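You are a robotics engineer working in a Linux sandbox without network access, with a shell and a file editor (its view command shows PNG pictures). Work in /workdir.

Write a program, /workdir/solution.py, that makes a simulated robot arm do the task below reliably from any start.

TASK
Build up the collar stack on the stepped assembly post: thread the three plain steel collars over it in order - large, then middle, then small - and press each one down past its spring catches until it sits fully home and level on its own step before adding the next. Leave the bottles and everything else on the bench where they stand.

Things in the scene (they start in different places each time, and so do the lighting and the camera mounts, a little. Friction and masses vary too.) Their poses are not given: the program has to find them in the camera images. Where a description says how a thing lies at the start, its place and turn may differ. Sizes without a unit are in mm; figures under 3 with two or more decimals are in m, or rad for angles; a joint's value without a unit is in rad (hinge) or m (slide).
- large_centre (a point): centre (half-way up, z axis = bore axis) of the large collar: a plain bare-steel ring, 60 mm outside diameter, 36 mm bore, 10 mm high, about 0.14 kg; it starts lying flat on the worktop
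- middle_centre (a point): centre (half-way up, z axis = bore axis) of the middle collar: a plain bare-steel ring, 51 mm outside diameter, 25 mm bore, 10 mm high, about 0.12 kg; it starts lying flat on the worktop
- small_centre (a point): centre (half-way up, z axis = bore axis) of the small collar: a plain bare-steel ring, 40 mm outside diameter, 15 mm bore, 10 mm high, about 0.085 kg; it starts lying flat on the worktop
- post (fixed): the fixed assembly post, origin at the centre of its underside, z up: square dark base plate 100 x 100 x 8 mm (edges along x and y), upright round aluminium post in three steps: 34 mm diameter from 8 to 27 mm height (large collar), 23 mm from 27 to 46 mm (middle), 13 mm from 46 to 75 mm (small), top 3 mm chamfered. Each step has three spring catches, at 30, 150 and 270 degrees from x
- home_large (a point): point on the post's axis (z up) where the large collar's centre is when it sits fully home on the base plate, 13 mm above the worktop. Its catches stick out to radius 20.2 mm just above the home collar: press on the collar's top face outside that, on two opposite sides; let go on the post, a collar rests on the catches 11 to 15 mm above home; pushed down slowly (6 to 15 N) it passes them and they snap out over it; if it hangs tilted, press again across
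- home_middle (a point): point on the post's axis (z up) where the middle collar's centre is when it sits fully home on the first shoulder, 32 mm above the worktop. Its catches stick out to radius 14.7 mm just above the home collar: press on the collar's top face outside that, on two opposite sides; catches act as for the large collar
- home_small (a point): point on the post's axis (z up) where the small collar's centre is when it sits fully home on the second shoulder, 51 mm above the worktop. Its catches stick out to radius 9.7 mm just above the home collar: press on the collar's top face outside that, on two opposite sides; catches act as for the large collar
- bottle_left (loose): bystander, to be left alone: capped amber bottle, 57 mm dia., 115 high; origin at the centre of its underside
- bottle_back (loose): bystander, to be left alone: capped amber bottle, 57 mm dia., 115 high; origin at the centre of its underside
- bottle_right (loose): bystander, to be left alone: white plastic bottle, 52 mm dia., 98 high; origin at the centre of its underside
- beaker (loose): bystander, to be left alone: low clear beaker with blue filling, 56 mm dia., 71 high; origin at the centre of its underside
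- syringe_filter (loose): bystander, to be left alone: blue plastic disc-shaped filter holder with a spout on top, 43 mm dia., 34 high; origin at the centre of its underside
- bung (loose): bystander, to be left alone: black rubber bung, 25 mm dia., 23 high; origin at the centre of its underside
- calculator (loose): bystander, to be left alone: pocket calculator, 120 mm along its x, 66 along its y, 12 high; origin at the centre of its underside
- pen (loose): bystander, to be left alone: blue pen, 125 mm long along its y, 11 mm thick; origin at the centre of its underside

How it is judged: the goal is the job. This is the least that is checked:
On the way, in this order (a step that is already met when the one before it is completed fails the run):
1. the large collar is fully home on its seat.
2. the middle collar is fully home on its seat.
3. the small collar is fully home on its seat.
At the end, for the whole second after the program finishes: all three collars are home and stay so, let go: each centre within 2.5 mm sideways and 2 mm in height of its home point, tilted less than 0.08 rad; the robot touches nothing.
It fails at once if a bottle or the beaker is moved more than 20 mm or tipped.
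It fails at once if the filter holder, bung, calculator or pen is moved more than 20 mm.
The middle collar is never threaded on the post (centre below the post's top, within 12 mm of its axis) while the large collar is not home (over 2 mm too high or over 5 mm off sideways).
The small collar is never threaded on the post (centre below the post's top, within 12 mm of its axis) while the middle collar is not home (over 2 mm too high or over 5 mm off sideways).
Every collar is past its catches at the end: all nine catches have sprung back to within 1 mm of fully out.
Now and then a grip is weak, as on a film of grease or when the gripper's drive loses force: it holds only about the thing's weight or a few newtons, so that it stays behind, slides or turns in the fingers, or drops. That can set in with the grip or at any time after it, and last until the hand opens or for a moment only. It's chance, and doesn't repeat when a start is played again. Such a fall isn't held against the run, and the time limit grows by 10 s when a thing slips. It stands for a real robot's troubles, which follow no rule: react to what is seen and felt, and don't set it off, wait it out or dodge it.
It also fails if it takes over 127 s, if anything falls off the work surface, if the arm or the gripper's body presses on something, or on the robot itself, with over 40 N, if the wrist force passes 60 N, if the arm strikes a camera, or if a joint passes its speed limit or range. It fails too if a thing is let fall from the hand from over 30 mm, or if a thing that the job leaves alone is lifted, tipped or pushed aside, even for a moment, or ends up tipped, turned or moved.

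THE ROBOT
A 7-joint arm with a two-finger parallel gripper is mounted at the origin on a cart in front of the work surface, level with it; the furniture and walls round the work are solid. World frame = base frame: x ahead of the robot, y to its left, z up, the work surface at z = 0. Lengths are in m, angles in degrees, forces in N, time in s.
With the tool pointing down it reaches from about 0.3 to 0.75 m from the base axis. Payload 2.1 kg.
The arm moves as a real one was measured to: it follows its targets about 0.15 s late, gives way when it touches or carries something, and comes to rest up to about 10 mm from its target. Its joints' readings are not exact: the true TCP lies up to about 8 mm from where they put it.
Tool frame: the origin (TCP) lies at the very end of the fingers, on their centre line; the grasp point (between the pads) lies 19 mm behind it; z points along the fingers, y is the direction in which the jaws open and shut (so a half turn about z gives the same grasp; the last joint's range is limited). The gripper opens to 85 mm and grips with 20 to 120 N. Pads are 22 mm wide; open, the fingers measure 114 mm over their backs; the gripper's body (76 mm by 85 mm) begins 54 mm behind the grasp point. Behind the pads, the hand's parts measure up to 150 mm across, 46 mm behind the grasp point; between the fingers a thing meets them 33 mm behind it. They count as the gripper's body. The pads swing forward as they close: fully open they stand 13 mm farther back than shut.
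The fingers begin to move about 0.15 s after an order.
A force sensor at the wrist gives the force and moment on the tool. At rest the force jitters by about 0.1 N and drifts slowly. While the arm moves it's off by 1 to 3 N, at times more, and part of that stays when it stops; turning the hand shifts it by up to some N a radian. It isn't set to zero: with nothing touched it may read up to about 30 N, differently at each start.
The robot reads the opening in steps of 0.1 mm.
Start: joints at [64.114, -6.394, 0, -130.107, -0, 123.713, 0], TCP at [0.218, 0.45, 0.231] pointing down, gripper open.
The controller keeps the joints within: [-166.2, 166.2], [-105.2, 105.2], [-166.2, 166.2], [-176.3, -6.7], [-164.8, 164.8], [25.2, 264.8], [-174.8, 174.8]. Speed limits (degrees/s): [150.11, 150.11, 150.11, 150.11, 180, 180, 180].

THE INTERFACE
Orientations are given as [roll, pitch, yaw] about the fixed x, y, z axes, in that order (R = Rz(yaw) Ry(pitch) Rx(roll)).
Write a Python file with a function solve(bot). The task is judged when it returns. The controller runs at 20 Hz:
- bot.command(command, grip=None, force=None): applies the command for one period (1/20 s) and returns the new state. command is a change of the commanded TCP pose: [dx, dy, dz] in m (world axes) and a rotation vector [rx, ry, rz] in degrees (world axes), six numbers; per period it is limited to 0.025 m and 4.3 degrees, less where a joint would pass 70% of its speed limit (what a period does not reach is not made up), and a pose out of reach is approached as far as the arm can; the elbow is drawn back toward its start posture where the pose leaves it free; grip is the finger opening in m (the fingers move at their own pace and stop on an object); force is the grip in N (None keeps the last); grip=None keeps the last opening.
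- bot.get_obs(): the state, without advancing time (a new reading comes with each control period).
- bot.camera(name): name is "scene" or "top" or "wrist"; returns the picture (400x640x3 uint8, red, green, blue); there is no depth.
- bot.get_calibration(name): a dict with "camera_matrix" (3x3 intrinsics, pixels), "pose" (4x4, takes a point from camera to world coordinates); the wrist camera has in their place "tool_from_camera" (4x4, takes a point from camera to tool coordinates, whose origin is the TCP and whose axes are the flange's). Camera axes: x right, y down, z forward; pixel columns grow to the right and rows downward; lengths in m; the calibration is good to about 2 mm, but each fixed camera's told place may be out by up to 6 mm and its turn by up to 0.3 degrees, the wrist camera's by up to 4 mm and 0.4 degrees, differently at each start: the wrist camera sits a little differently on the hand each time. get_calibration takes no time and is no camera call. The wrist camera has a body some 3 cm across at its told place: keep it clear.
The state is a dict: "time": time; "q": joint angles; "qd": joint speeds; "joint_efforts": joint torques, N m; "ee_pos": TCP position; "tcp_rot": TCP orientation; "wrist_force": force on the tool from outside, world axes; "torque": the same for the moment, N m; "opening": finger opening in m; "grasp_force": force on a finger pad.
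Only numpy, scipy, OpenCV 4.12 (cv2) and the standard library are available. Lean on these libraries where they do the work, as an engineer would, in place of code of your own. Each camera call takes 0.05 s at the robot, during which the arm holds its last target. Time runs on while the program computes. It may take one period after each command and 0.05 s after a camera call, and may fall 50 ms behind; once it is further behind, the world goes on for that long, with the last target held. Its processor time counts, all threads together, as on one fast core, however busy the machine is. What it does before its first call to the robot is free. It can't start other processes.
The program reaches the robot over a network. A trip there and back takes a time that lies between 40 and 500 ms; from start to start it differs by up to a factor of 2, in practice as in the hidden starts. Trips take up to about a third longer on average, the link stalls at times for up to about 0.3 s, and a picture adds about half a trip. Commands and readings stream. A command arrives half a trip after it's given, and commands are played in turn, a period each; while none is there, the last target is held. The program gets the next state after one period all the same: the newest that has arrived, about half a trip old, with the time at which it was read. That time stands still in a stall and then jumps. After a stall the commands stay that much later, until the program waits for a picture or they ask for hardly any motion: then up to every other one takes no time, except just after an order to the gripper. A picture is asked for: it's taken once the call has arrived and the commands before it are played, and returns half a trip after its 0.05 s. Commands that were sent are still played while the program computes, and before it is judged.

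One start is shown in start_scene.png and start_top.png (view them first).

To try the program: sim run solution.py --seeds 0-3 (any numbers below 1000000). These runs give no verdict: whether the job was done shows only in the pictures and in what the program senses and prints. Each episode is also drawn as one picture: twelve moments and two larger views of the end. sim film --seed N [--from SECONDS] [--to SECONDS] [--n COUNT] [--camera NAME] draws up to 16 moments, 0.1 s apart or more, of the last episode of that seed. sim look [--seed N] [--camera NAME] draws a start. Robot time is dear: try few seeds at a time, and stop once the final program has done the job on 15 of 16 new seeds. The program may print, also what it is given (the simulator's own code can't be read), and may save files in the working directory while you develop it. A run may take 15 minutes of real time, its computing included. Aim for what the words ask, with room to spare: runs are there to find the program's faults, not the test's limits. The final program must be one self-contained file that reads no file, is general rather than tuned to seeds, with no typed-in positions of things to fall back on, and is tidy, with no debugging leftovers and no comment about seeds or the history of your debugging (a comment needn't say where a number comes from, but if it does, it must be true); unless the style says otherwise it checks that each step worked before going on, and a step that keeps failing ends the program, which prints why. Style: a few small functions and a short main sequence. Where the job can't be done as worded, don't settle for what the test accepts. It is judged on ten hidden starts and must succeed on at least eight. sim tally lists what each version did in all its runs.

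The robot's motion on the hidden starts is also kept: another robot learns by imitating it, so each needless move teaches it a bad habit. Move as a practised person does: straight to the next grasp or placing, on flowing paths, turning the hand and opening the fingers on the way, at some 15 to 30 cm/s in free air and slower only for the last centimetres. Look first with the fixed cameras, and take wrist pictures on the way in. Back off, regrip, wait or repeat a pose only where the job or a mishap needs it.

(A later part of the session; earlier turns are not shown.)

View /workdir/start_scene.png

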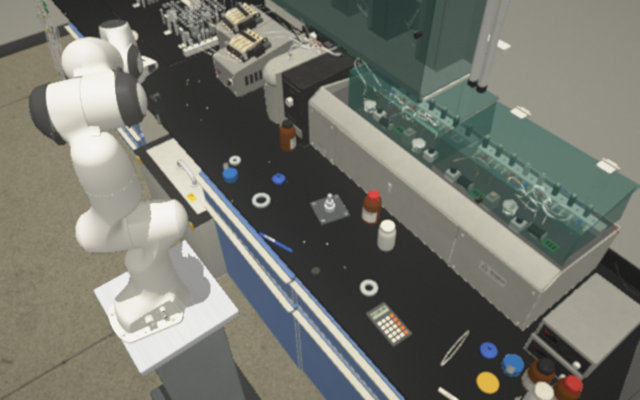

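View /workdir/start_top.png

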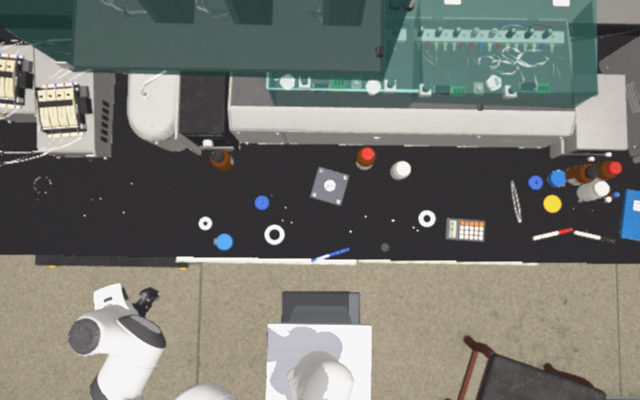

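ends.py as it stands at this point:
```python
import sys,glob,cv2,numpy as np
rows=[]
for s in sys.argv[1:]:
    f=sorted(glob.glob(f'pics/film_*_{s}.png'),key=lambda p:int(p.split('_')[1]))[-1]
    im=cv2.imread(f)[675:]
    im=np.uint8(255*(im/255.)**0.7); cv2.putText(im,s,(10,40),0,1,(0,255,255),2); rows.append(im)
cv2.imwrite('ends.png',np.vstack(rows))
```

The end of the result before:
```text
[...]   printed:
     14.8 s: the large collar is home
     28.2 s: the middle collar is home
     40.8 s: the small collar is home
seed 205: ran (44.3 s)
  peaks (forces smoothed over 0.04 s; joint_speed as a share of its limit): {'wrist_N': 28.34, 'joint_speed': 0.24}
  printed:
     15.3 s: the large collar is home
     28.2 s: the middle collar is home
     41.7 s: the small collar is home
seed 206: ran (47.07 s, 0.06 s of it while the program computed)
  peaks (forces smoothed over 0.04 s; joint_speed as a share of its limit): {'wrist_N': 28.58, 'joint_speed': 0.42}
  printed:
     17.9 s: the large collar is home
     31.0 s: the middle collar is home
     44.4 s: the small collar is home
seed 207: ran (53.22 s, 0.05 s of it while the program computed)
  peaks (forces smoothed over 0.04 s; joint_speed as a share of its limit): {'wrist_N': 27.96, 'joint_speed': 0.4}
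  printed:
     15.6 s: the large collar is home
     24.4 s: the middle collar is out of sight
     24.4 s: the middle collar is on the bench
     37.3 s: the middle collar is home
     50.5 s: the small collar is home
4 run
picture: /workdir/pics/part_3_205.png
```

```bash
cd /workdir && cat > cmp.py <<'E'
import sys,glob,cv2,numpy as np
def last(s): return cv2.imread(sorted(glob.glob(f'pics/film_*_{s}.png'),key=lambda p:int(p.split('_')[1]))[-1])
rows=[]
for s in sys.argv[1:]:
    f=last(s)[675:]; end=f[:,600:]; start=cv2.imread(f'pics/look_{int(s)-196}.png')
    sift=cv2.SIFT_create();g=lambda im:cv2.cvtColor(im,6)
    (ka,da),(kb,db)=sift.detectAndCompute(g(start),None),sift.detectAndCompute(g(end),None)
    m=[a for a,b in cv2.BFMatcher().knnMatch(da,db,k=2) if a.distance<.7*b.distance]
    M,_=cv2.estimateAffinePartial2D(np.float32([ka[x.queryIdx].pt for x in m]),np.float32([kb[x.trainIdx].pt for x in m]),ransacReprojThreshold=1)
    w=cv2.warpAffine(start,M,end.shape[1::-1]);n=lambda im:np.uint8(255*(im.max(2)/255.)**.6)
    o=np.dstack([n(end),n(end),n(w)])[140:310,120:520]
    row=np.hstack([np.uint8(255*(f[70:410,80:440]/255.)**.7),cv2.resize(o,None,fx=2,fy=2)]);cv2.putText(row,s,(5,30),0,1,(0,255,255),2);rows.append(row)
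cv2.imwrite('ends.png',np.vstack(rows))
E
python cmp.py 204 205 206 207; sim film --seed 207 --from 20.5 --to 26.5 --n 12 --camera wrist
```

View /workdir/ends.png

View /workdir/pics/part_4_207.png

```text
picture: /workdir/pics/part_4_207.png
```

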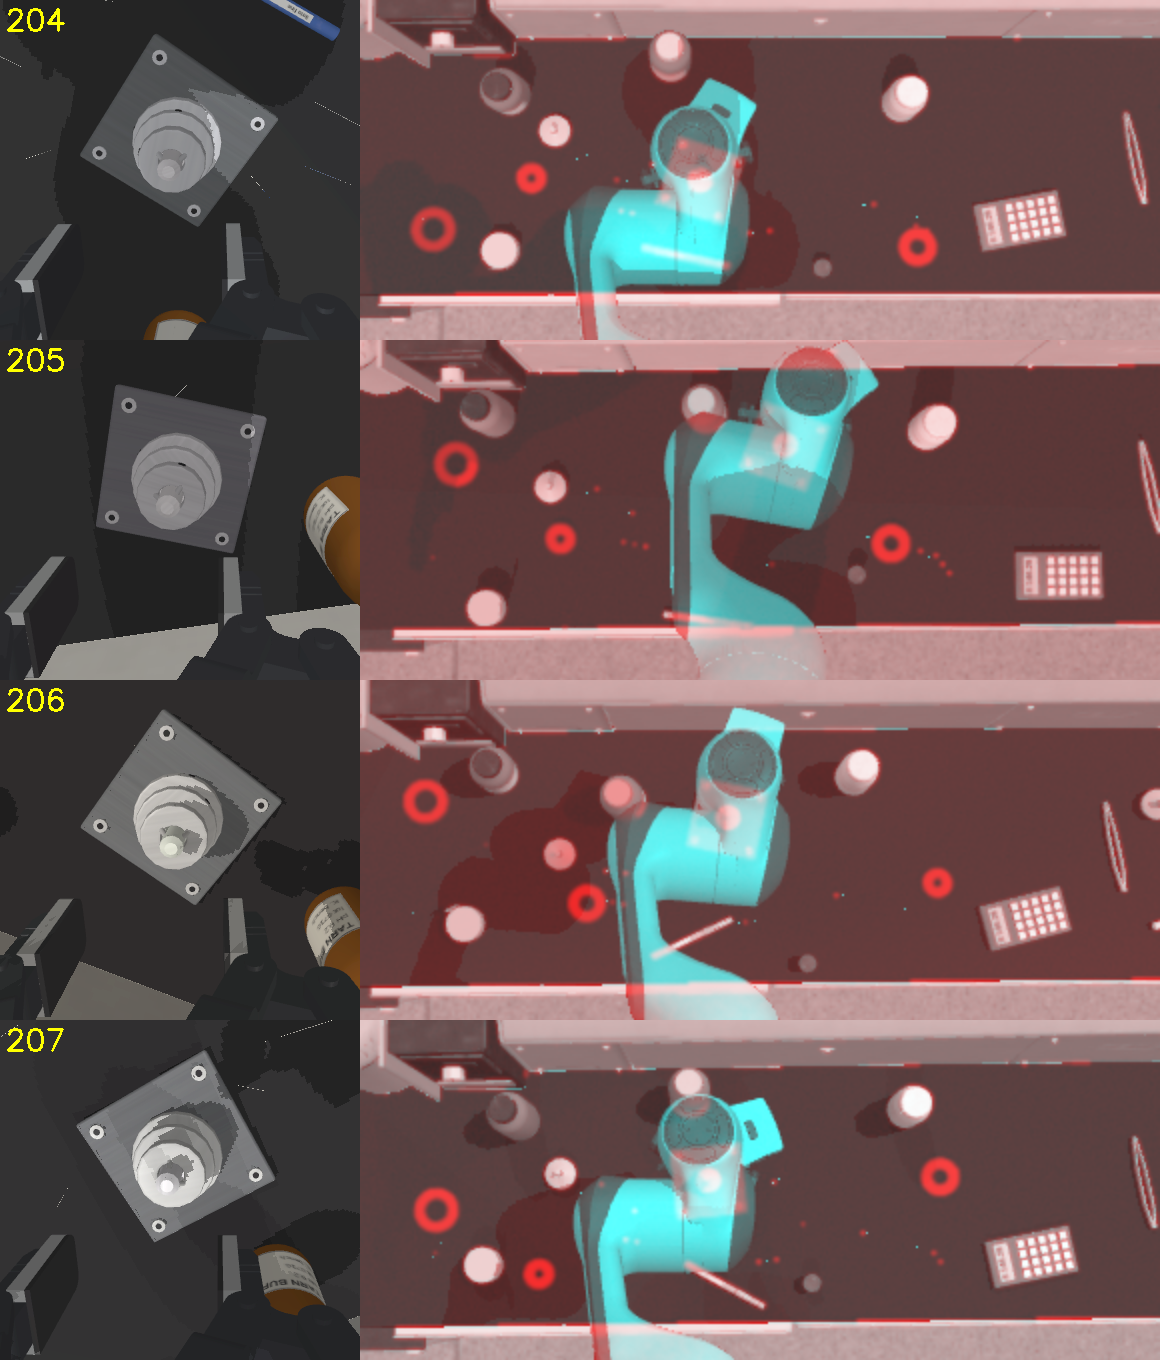

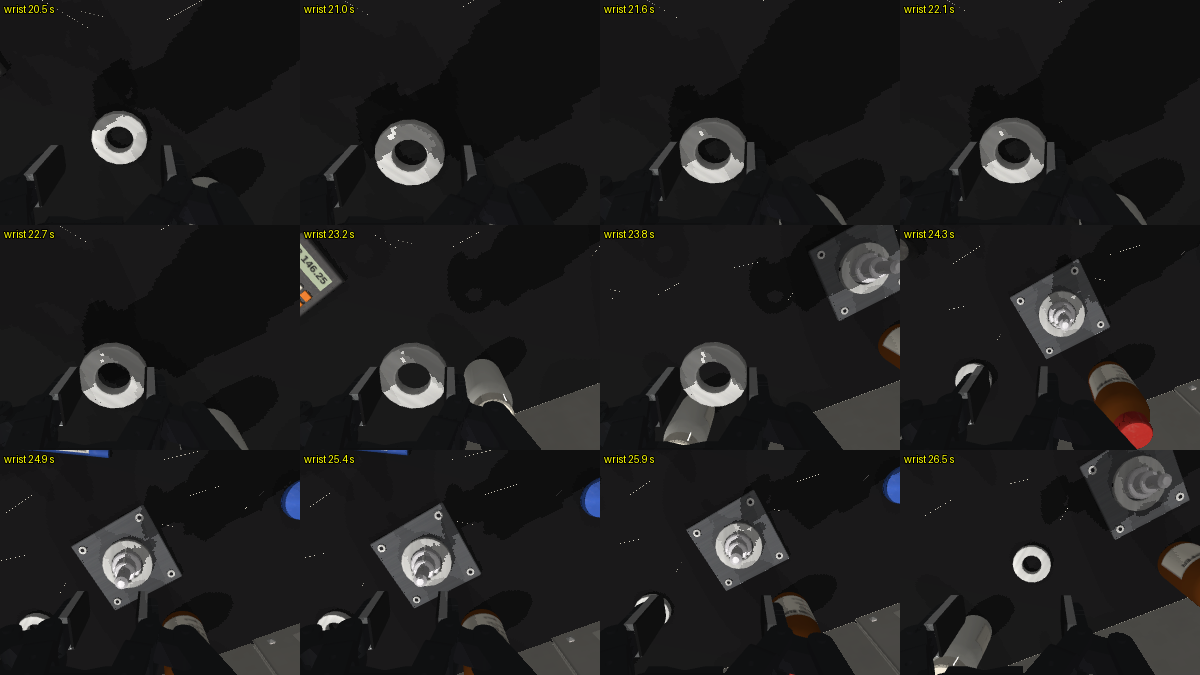

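```bash
cd /workdir && sim run solution.py --seeds 208-213 | grep -v -E 'drawn|in the hand|over the post|printed'; python cmp.py 208 209 210 211 212 213
```

View /workdir/ends.png

```text
seed 208: ran (45.7 s)
  peaks (forces smoothed over 0.04 s; joint_speed as a share of its limit): {'wrist_N': 28.24, 'joint_speed': 0.47}
     16.3 s: the large collar is home
     29.0 s: the middle collar is home
     43.0 s: the small collar is home
seed 209: ran (41.84 s)
  peaks (forces smoothed over 0.04 s; joint_speed as a share of its limit): {'wrist_N': 30.0, 'joint_speed': 0.3}
     14.9 s: the large collar is home
     26.6 s: the middle collar is home
     39.2 s: the small collar is home
seed 210: ran (49.52 s, 0.13 s of it while the program computed)
  peaks (forces smoothed over 0.04 s; joint_speed as a share of its limit): {'wrist_N': 29.29, 'joint_speed': 0.41}
     17.3 s: the large collar is home
     30.9 s: the middle collar is home
     46.8 s: the small collar is home
seed 211: ran (44.98 s)
  peaks (forces smoothed over 0.04 s; joint_speed as a share of its limit): {'wrist_N': 30.77, 'joint_speed': 0.26}
     15.8 s: the large collar is home
     28.6 s: the middle collar is home
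     42.2 s: the small collar is home
seed 212: ran (47.63 s, 0.06 s of it while the program computed)
  peaks (forces smoothed over 0.04 s; joint_speed as a share of its limit): {'wrist_N': 28.87, 'joint_speed': 0.3}
     15.8 s: the large collar is home
     30.3 s: the middle collar is home
     44.9 s: the small collar is home
seed 213: ran (43.54 s)
  peaks (forces smoothed over 0.04 s; joint_speed as a share of its limit): {'wrist_N': 27.6, 'joint_speed': 0.31}
     15.0 s: the large collar is home
     28.3 s: the middle collar is home
     40.9 s: the small collar is home
6 run
```

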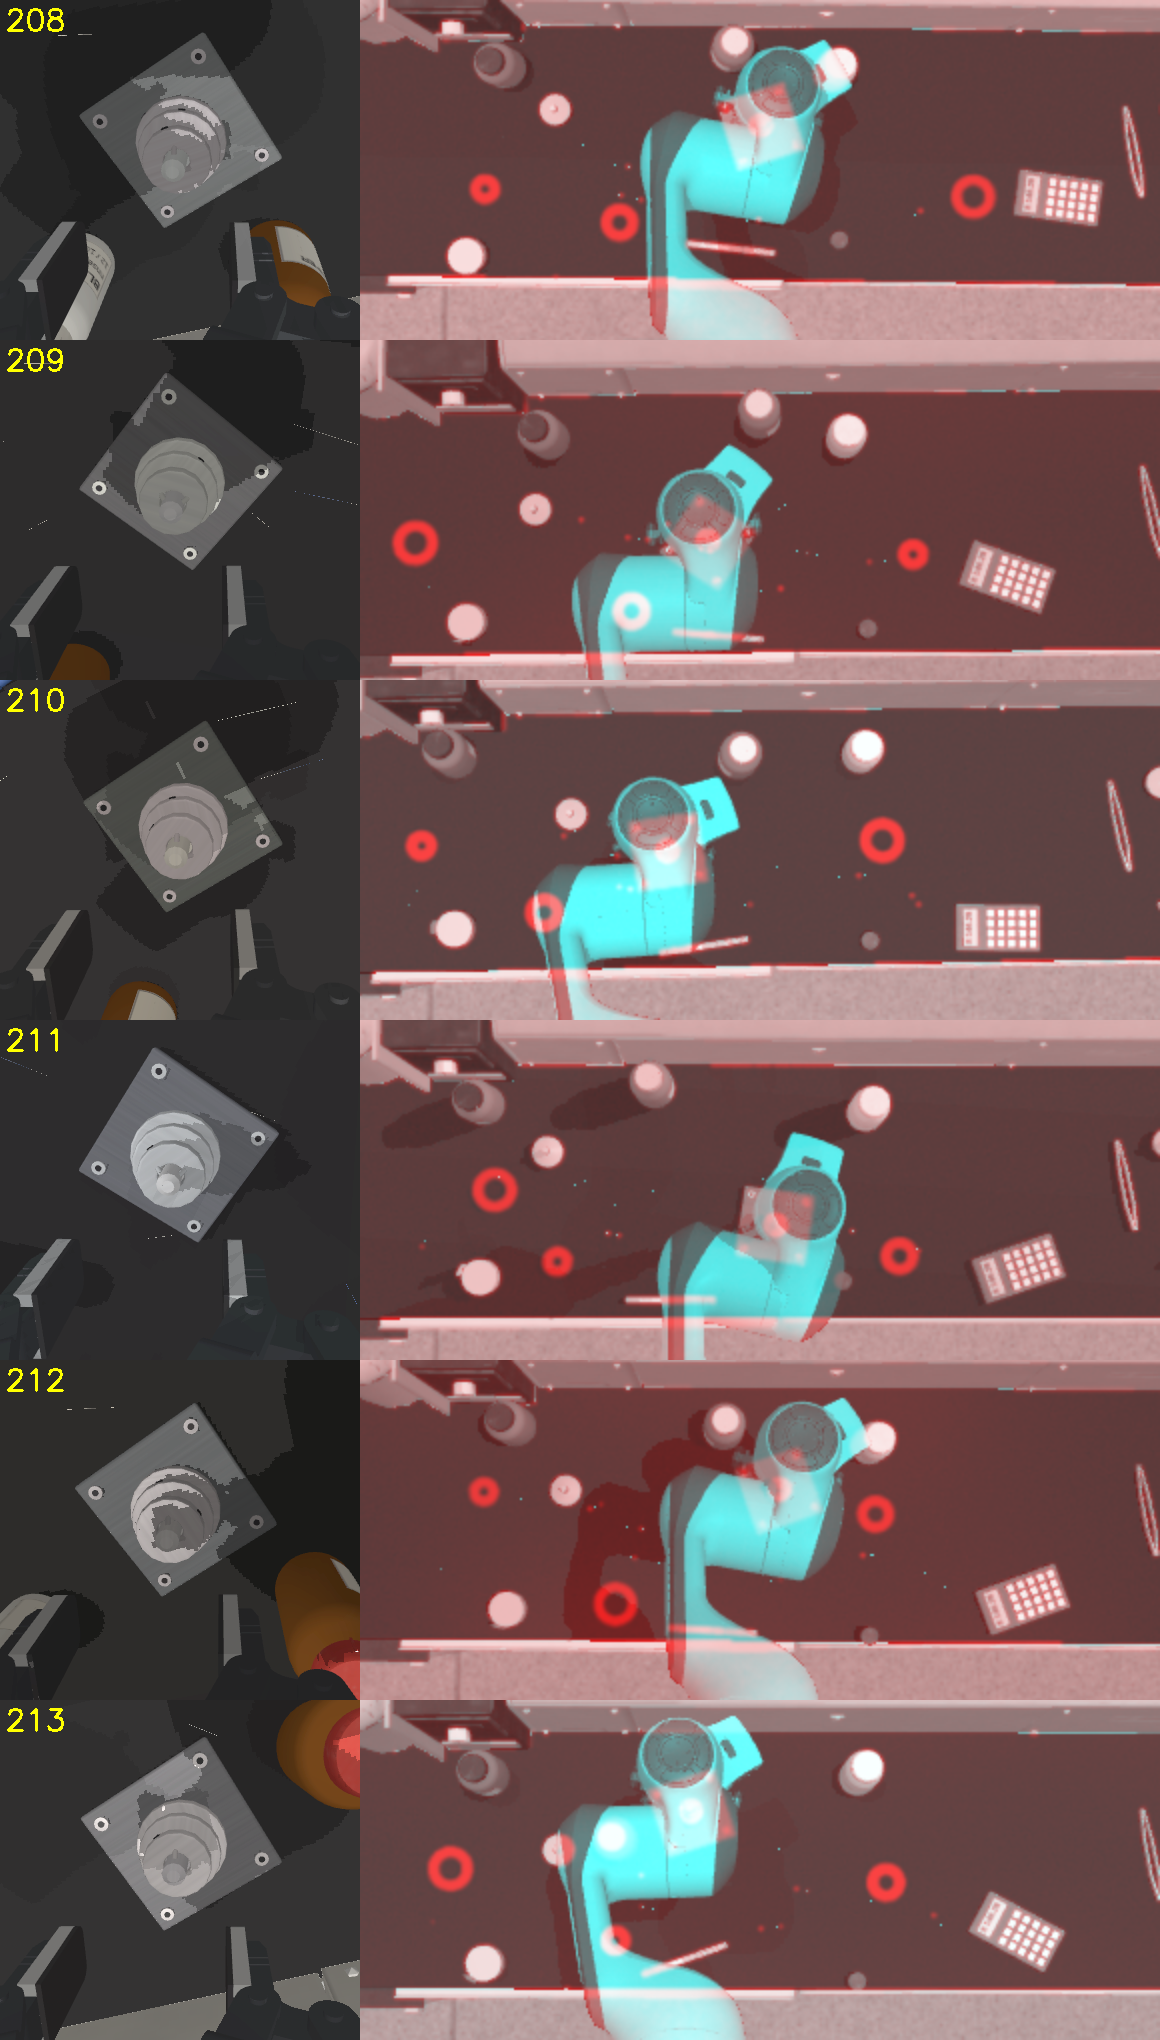

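```bash
cd /workdir && sim film --seed 213 --from 0 --to 43.5 --n 16 --camera wrist; sim film --seed 213 --from 0 --to 34 --n 2 --camera top; sim run solution.py --seeds 214-219 | grep -v -E 'drawn|in the hand|over the post|printed'; python cmp.py 214 215 216 217 218 219
```

View /workdir/ends.png

View /workdir/pics/part_5_213.png

View /workdir/pics/part_6_213.png

```text
picture: /workdir/pics/part_5_213.png
picture: /workdir/pics/part_6_213.png
seed 214: ran (44.27 s, 0.06 s of it while the program computed)
  peaks (forces smoothed over 0.04 s; joint_speed as a share of its limit): {'wrist_N': 30.04, 'joint_speed': 0.28}
     14.6 s: the large collar is home
     28.0 s: the middle collar is home
     41.6 s: the small collar is home
seed 215: ran (51.02 s, 0.05 s of it while the program computed)
  peaks (forces smoothed over 0.04 s; joint_speed as a share of its limit): {'wrist_N': 28.55, 'joint_speed': 0.47}
     15.8 s: the large collar is home
     28.9 s: the middle collar is home
     42.5 s: the small collar is on the post but not home
     48.2 s: the small collar is home
seed 216: ran (45.53 s, 0.05 s of it while the program computed)
  peaks (forces smoothed over 0.04 s; joint_speed as a share of its limit): {'wrist_N': 27.84, 'joint_speed': 0.25}
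     15.5 s: the large collar is home
     28.3 s: the middle collar is home
     42.9 s: the small collar is home
seed 217: ran (46.53 s, 0.05 s of it while the program computed)
  peaks (forces smoothed over 0.04 s; joint_speed as a share of its limit): {'wrist_N': 30.05, 'joint_speed': 0.28}
     15.4 s: the large collar is home
     29.4 s: the middle collar is home
     43.8 s: the small collar is home
seed 218: ran (49.64 s)
  peaks (forces smoothed over 0.04 s; joint_speed as a share of its limit): {'wrist_N': 30.01, 'joint_speed': 0.25}
     14.6 s: the large collar is home
     29.0 s: the middle collar is home
     41.4 s: the small collar is on the post but not home
     47.1 s: the small collar is home
seed 219: ran (45.88 s)
  peaks (forces smoothed over 0.04 s; joint_speed as a share of its limit): {'wrist_N': 27.17, 'joint_speed': 0.26}
     16.3 s: the large collar is home
     29.3 s: the middle collar is home
     43.2 s: the small collar is home
6 run
```

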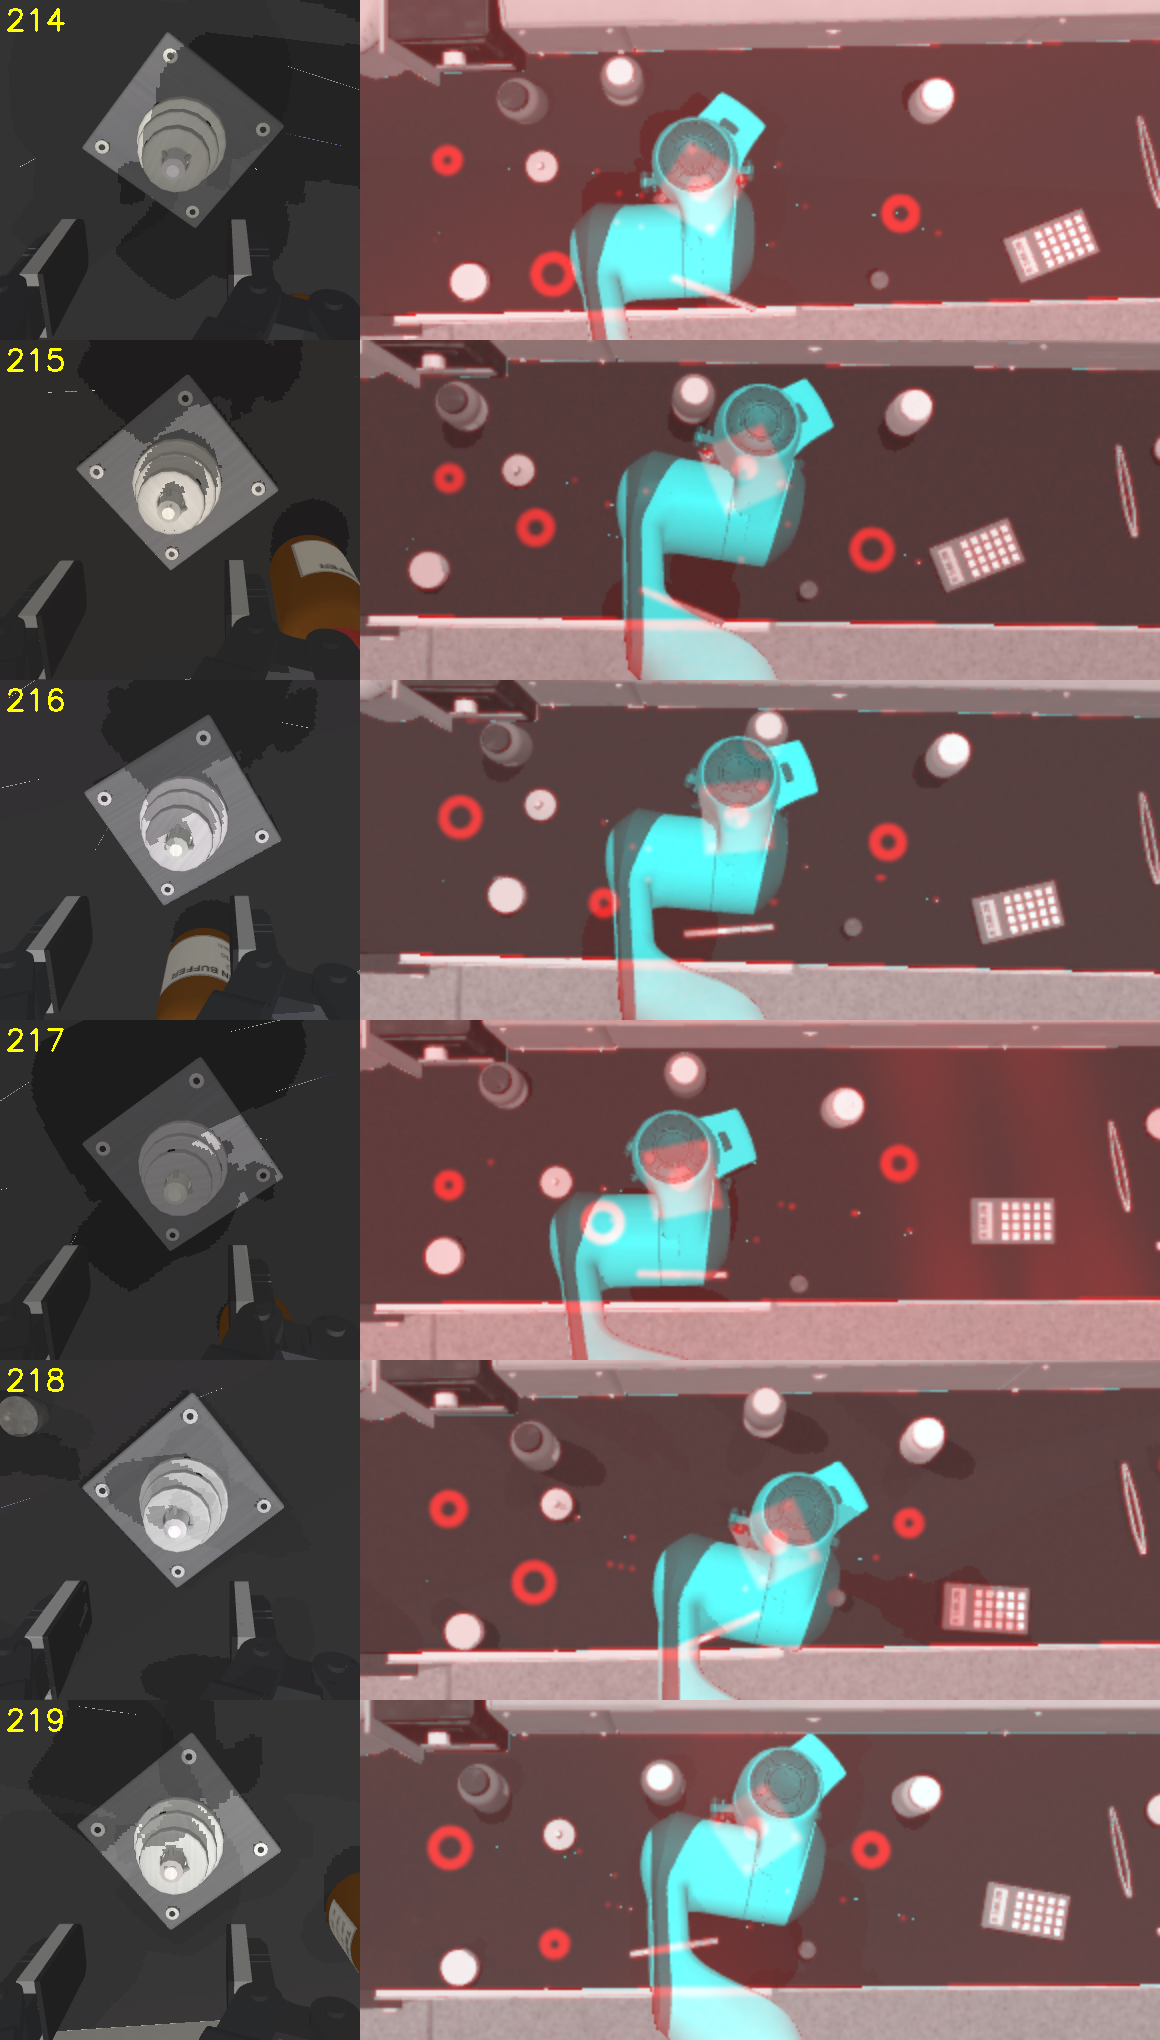

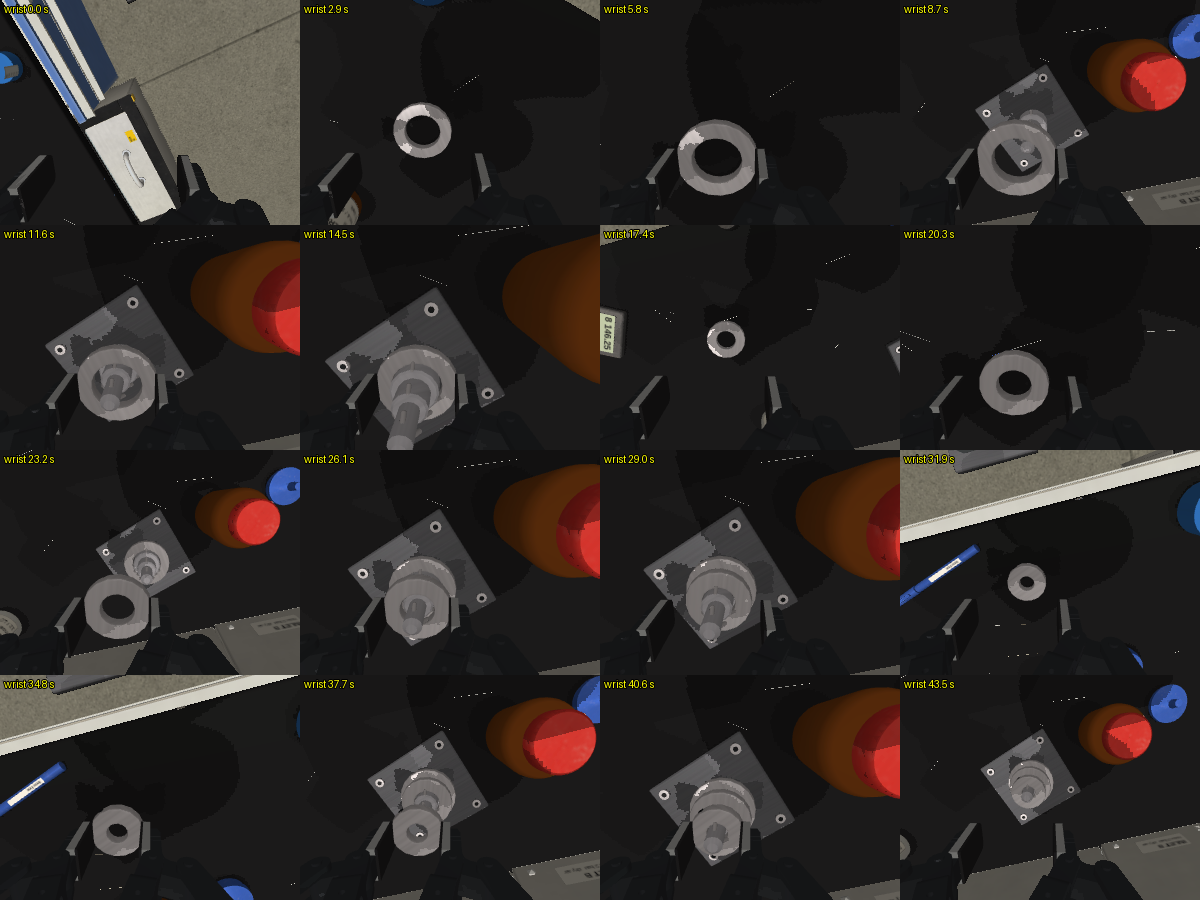

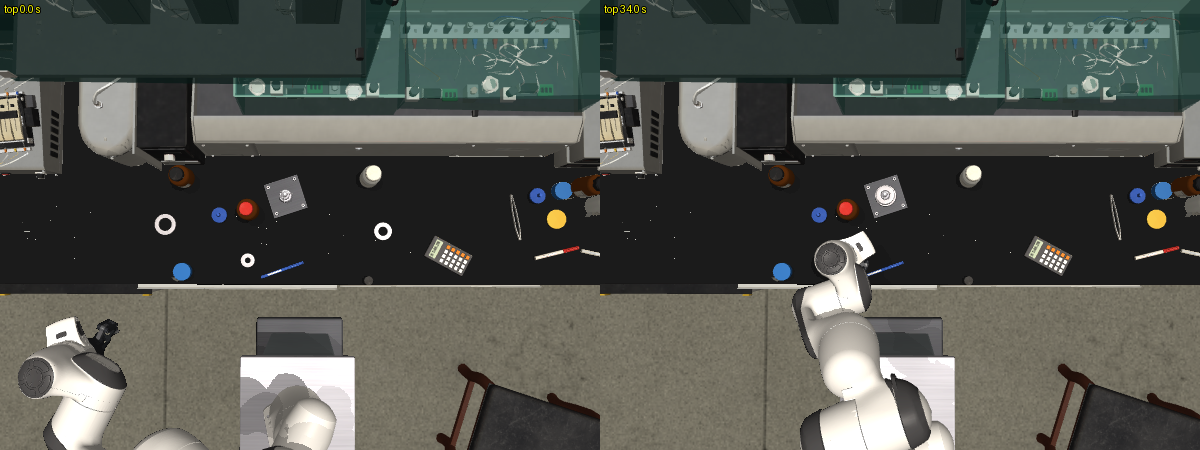

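```bash
cd /workdir && md5sum solution.py; grep -n -E 'print\(|open\(|DEV|seed' solution.py; sim tally | tail -40
```

```text
61763b873835ea9a440e3c02c61810b0  solution.py
625:        print(f"{job.arm.obs['time']:5.1f} s: the {collar.name} collar is {where}")
635:        print("Stopped:", reason)
versions 1-5: 16 runs
version 6, exp3.py: 1 runs, on seeds 0; peak wrist force 1 N, highest fall 0 mm, largest shift of a thing to be left alone 0 mm
version 7, dev.py: 4 runs, on seeds 0-3; peak wrist force 52 N, highest fall 1 mm, largest shift of a thing to be left alone 0 mm
version 8, dev.py: 4 runs, on seeds 2-5; peak wrist force 30 N, highest fall 0 mm, largest shift of a thing to be left alone 0 mm
version 9, dev.py: 8 runs, on seeds 6-13; peak wrist force 31 N, highest fall 0 mm, largest shift of a thing to be left alone 0 mm
version 10, fault.py: 4 runs, on seeds 12-15; peak wrist force 33 N, highest fall 78 mm, largest shift of a thing to be left alone 102 mm
version 11, fault.py: 4 runs, on seeds 16-19; peak wrist force 41 N, highest fall 69 mm, largest shift of a thing to be left alone 4 mm
version 12, fault.py: 3 runs, on seeds 20-22; peak wrist force 37 N, highest fall 64 mm, largest shift of a thing to be left alone 0 mm
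version 13, fault.py: 1 runs, on seeds 20; peak wrist force 30 N, highest fall 64 mm, largest shift of a thing to be left alone 0 mm
version 14, fault.py: 2 runs, on seeds 23-24; peak wrist force 32 N, highest fall 76 mm, largest shift of a thing to be left alone 0 mm
version 15, solution.py: 10 runs, on seeds 100-109; peak wrist force 31 N, highest fall 16 mm, largest shift of a thing to be left alone 185 mm
version 16, dev.py: 3 runs, on seeds 104,106,109; peak wrist force 30 N, highest fall 0 mm, largest shift of a thing to be left alone 0 mm
version 17, solution.py as it stands: 16 runs, on seeds 204-219; peak wrist force 31 N, highest fall 102 mm, largest shift of a thing to be left alone 0 mm
```

```bash
cd /workdir && for s in 12 13 14 15; do sim film --seed $s --n 2 --camera top; done; python - <<'E'
import cv2,numpy as np
cv2.imwrite('m.png',np.vstack([np.uint8(255*(cv2.imread(f'pics/part_{7+i}_{12+i}.png')[120:320]/255.)**.7) for i in range(4)]))
E
```

View /workdir/m.png

```text
picture: /workdir/pics/part_7_12.png
picture: /workdir/pics/part_8_13.png
picture: /workdir/pics/part_9_14.png
picture: /workdir/pics/part_10_15.png
```

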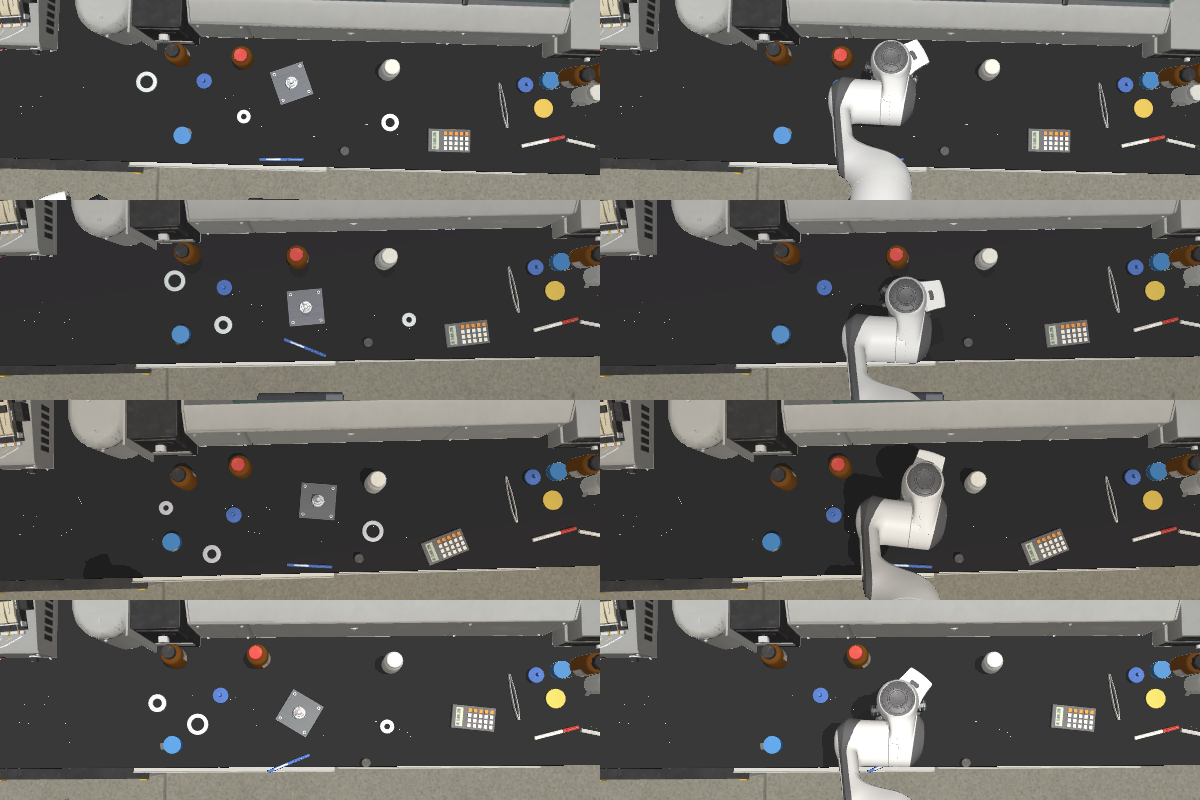

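```bash
cd /workdir && sim film --seed 12 --from 5 --to 11 --n 16 --camera wrist
```

View /workdir/pics/part_11_12.png

```text
picture: /workdir/pics/part_11_12.png
```

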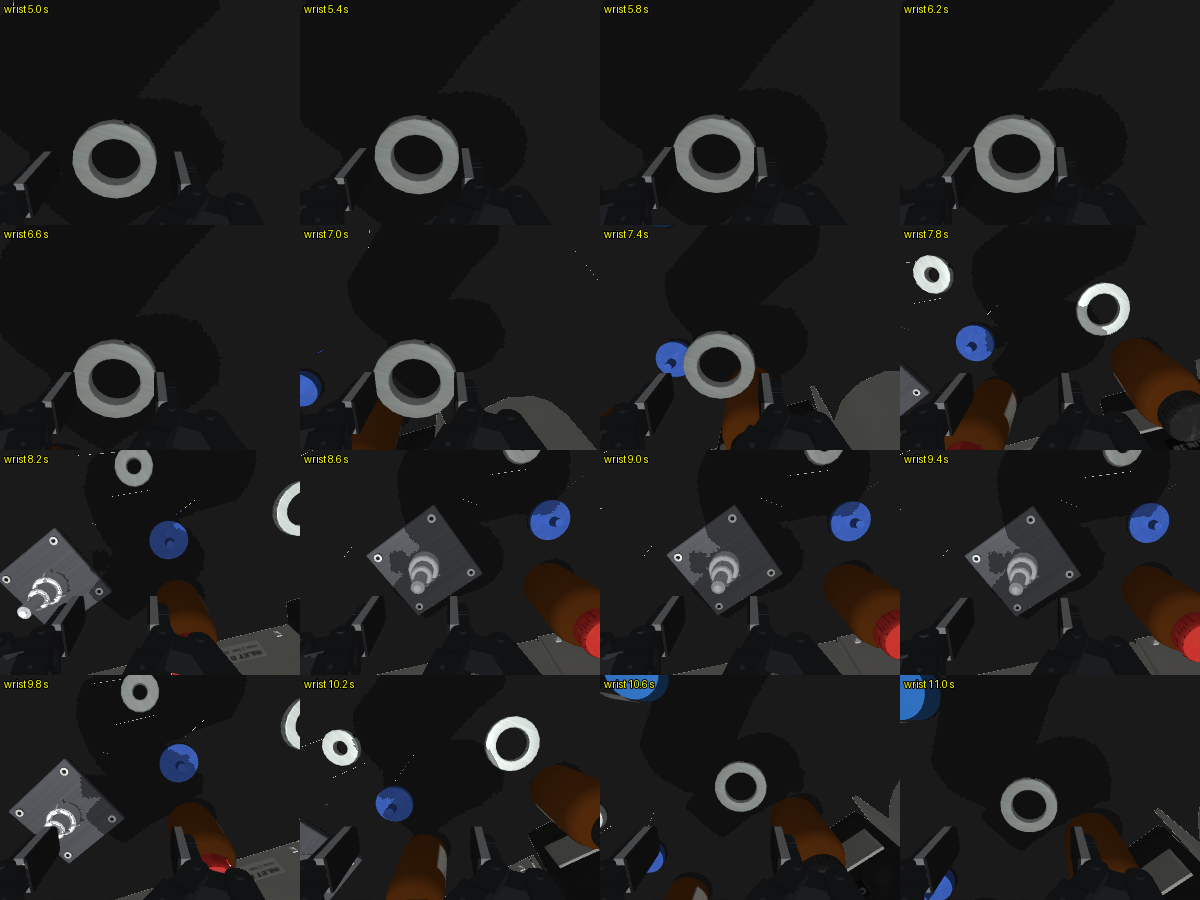

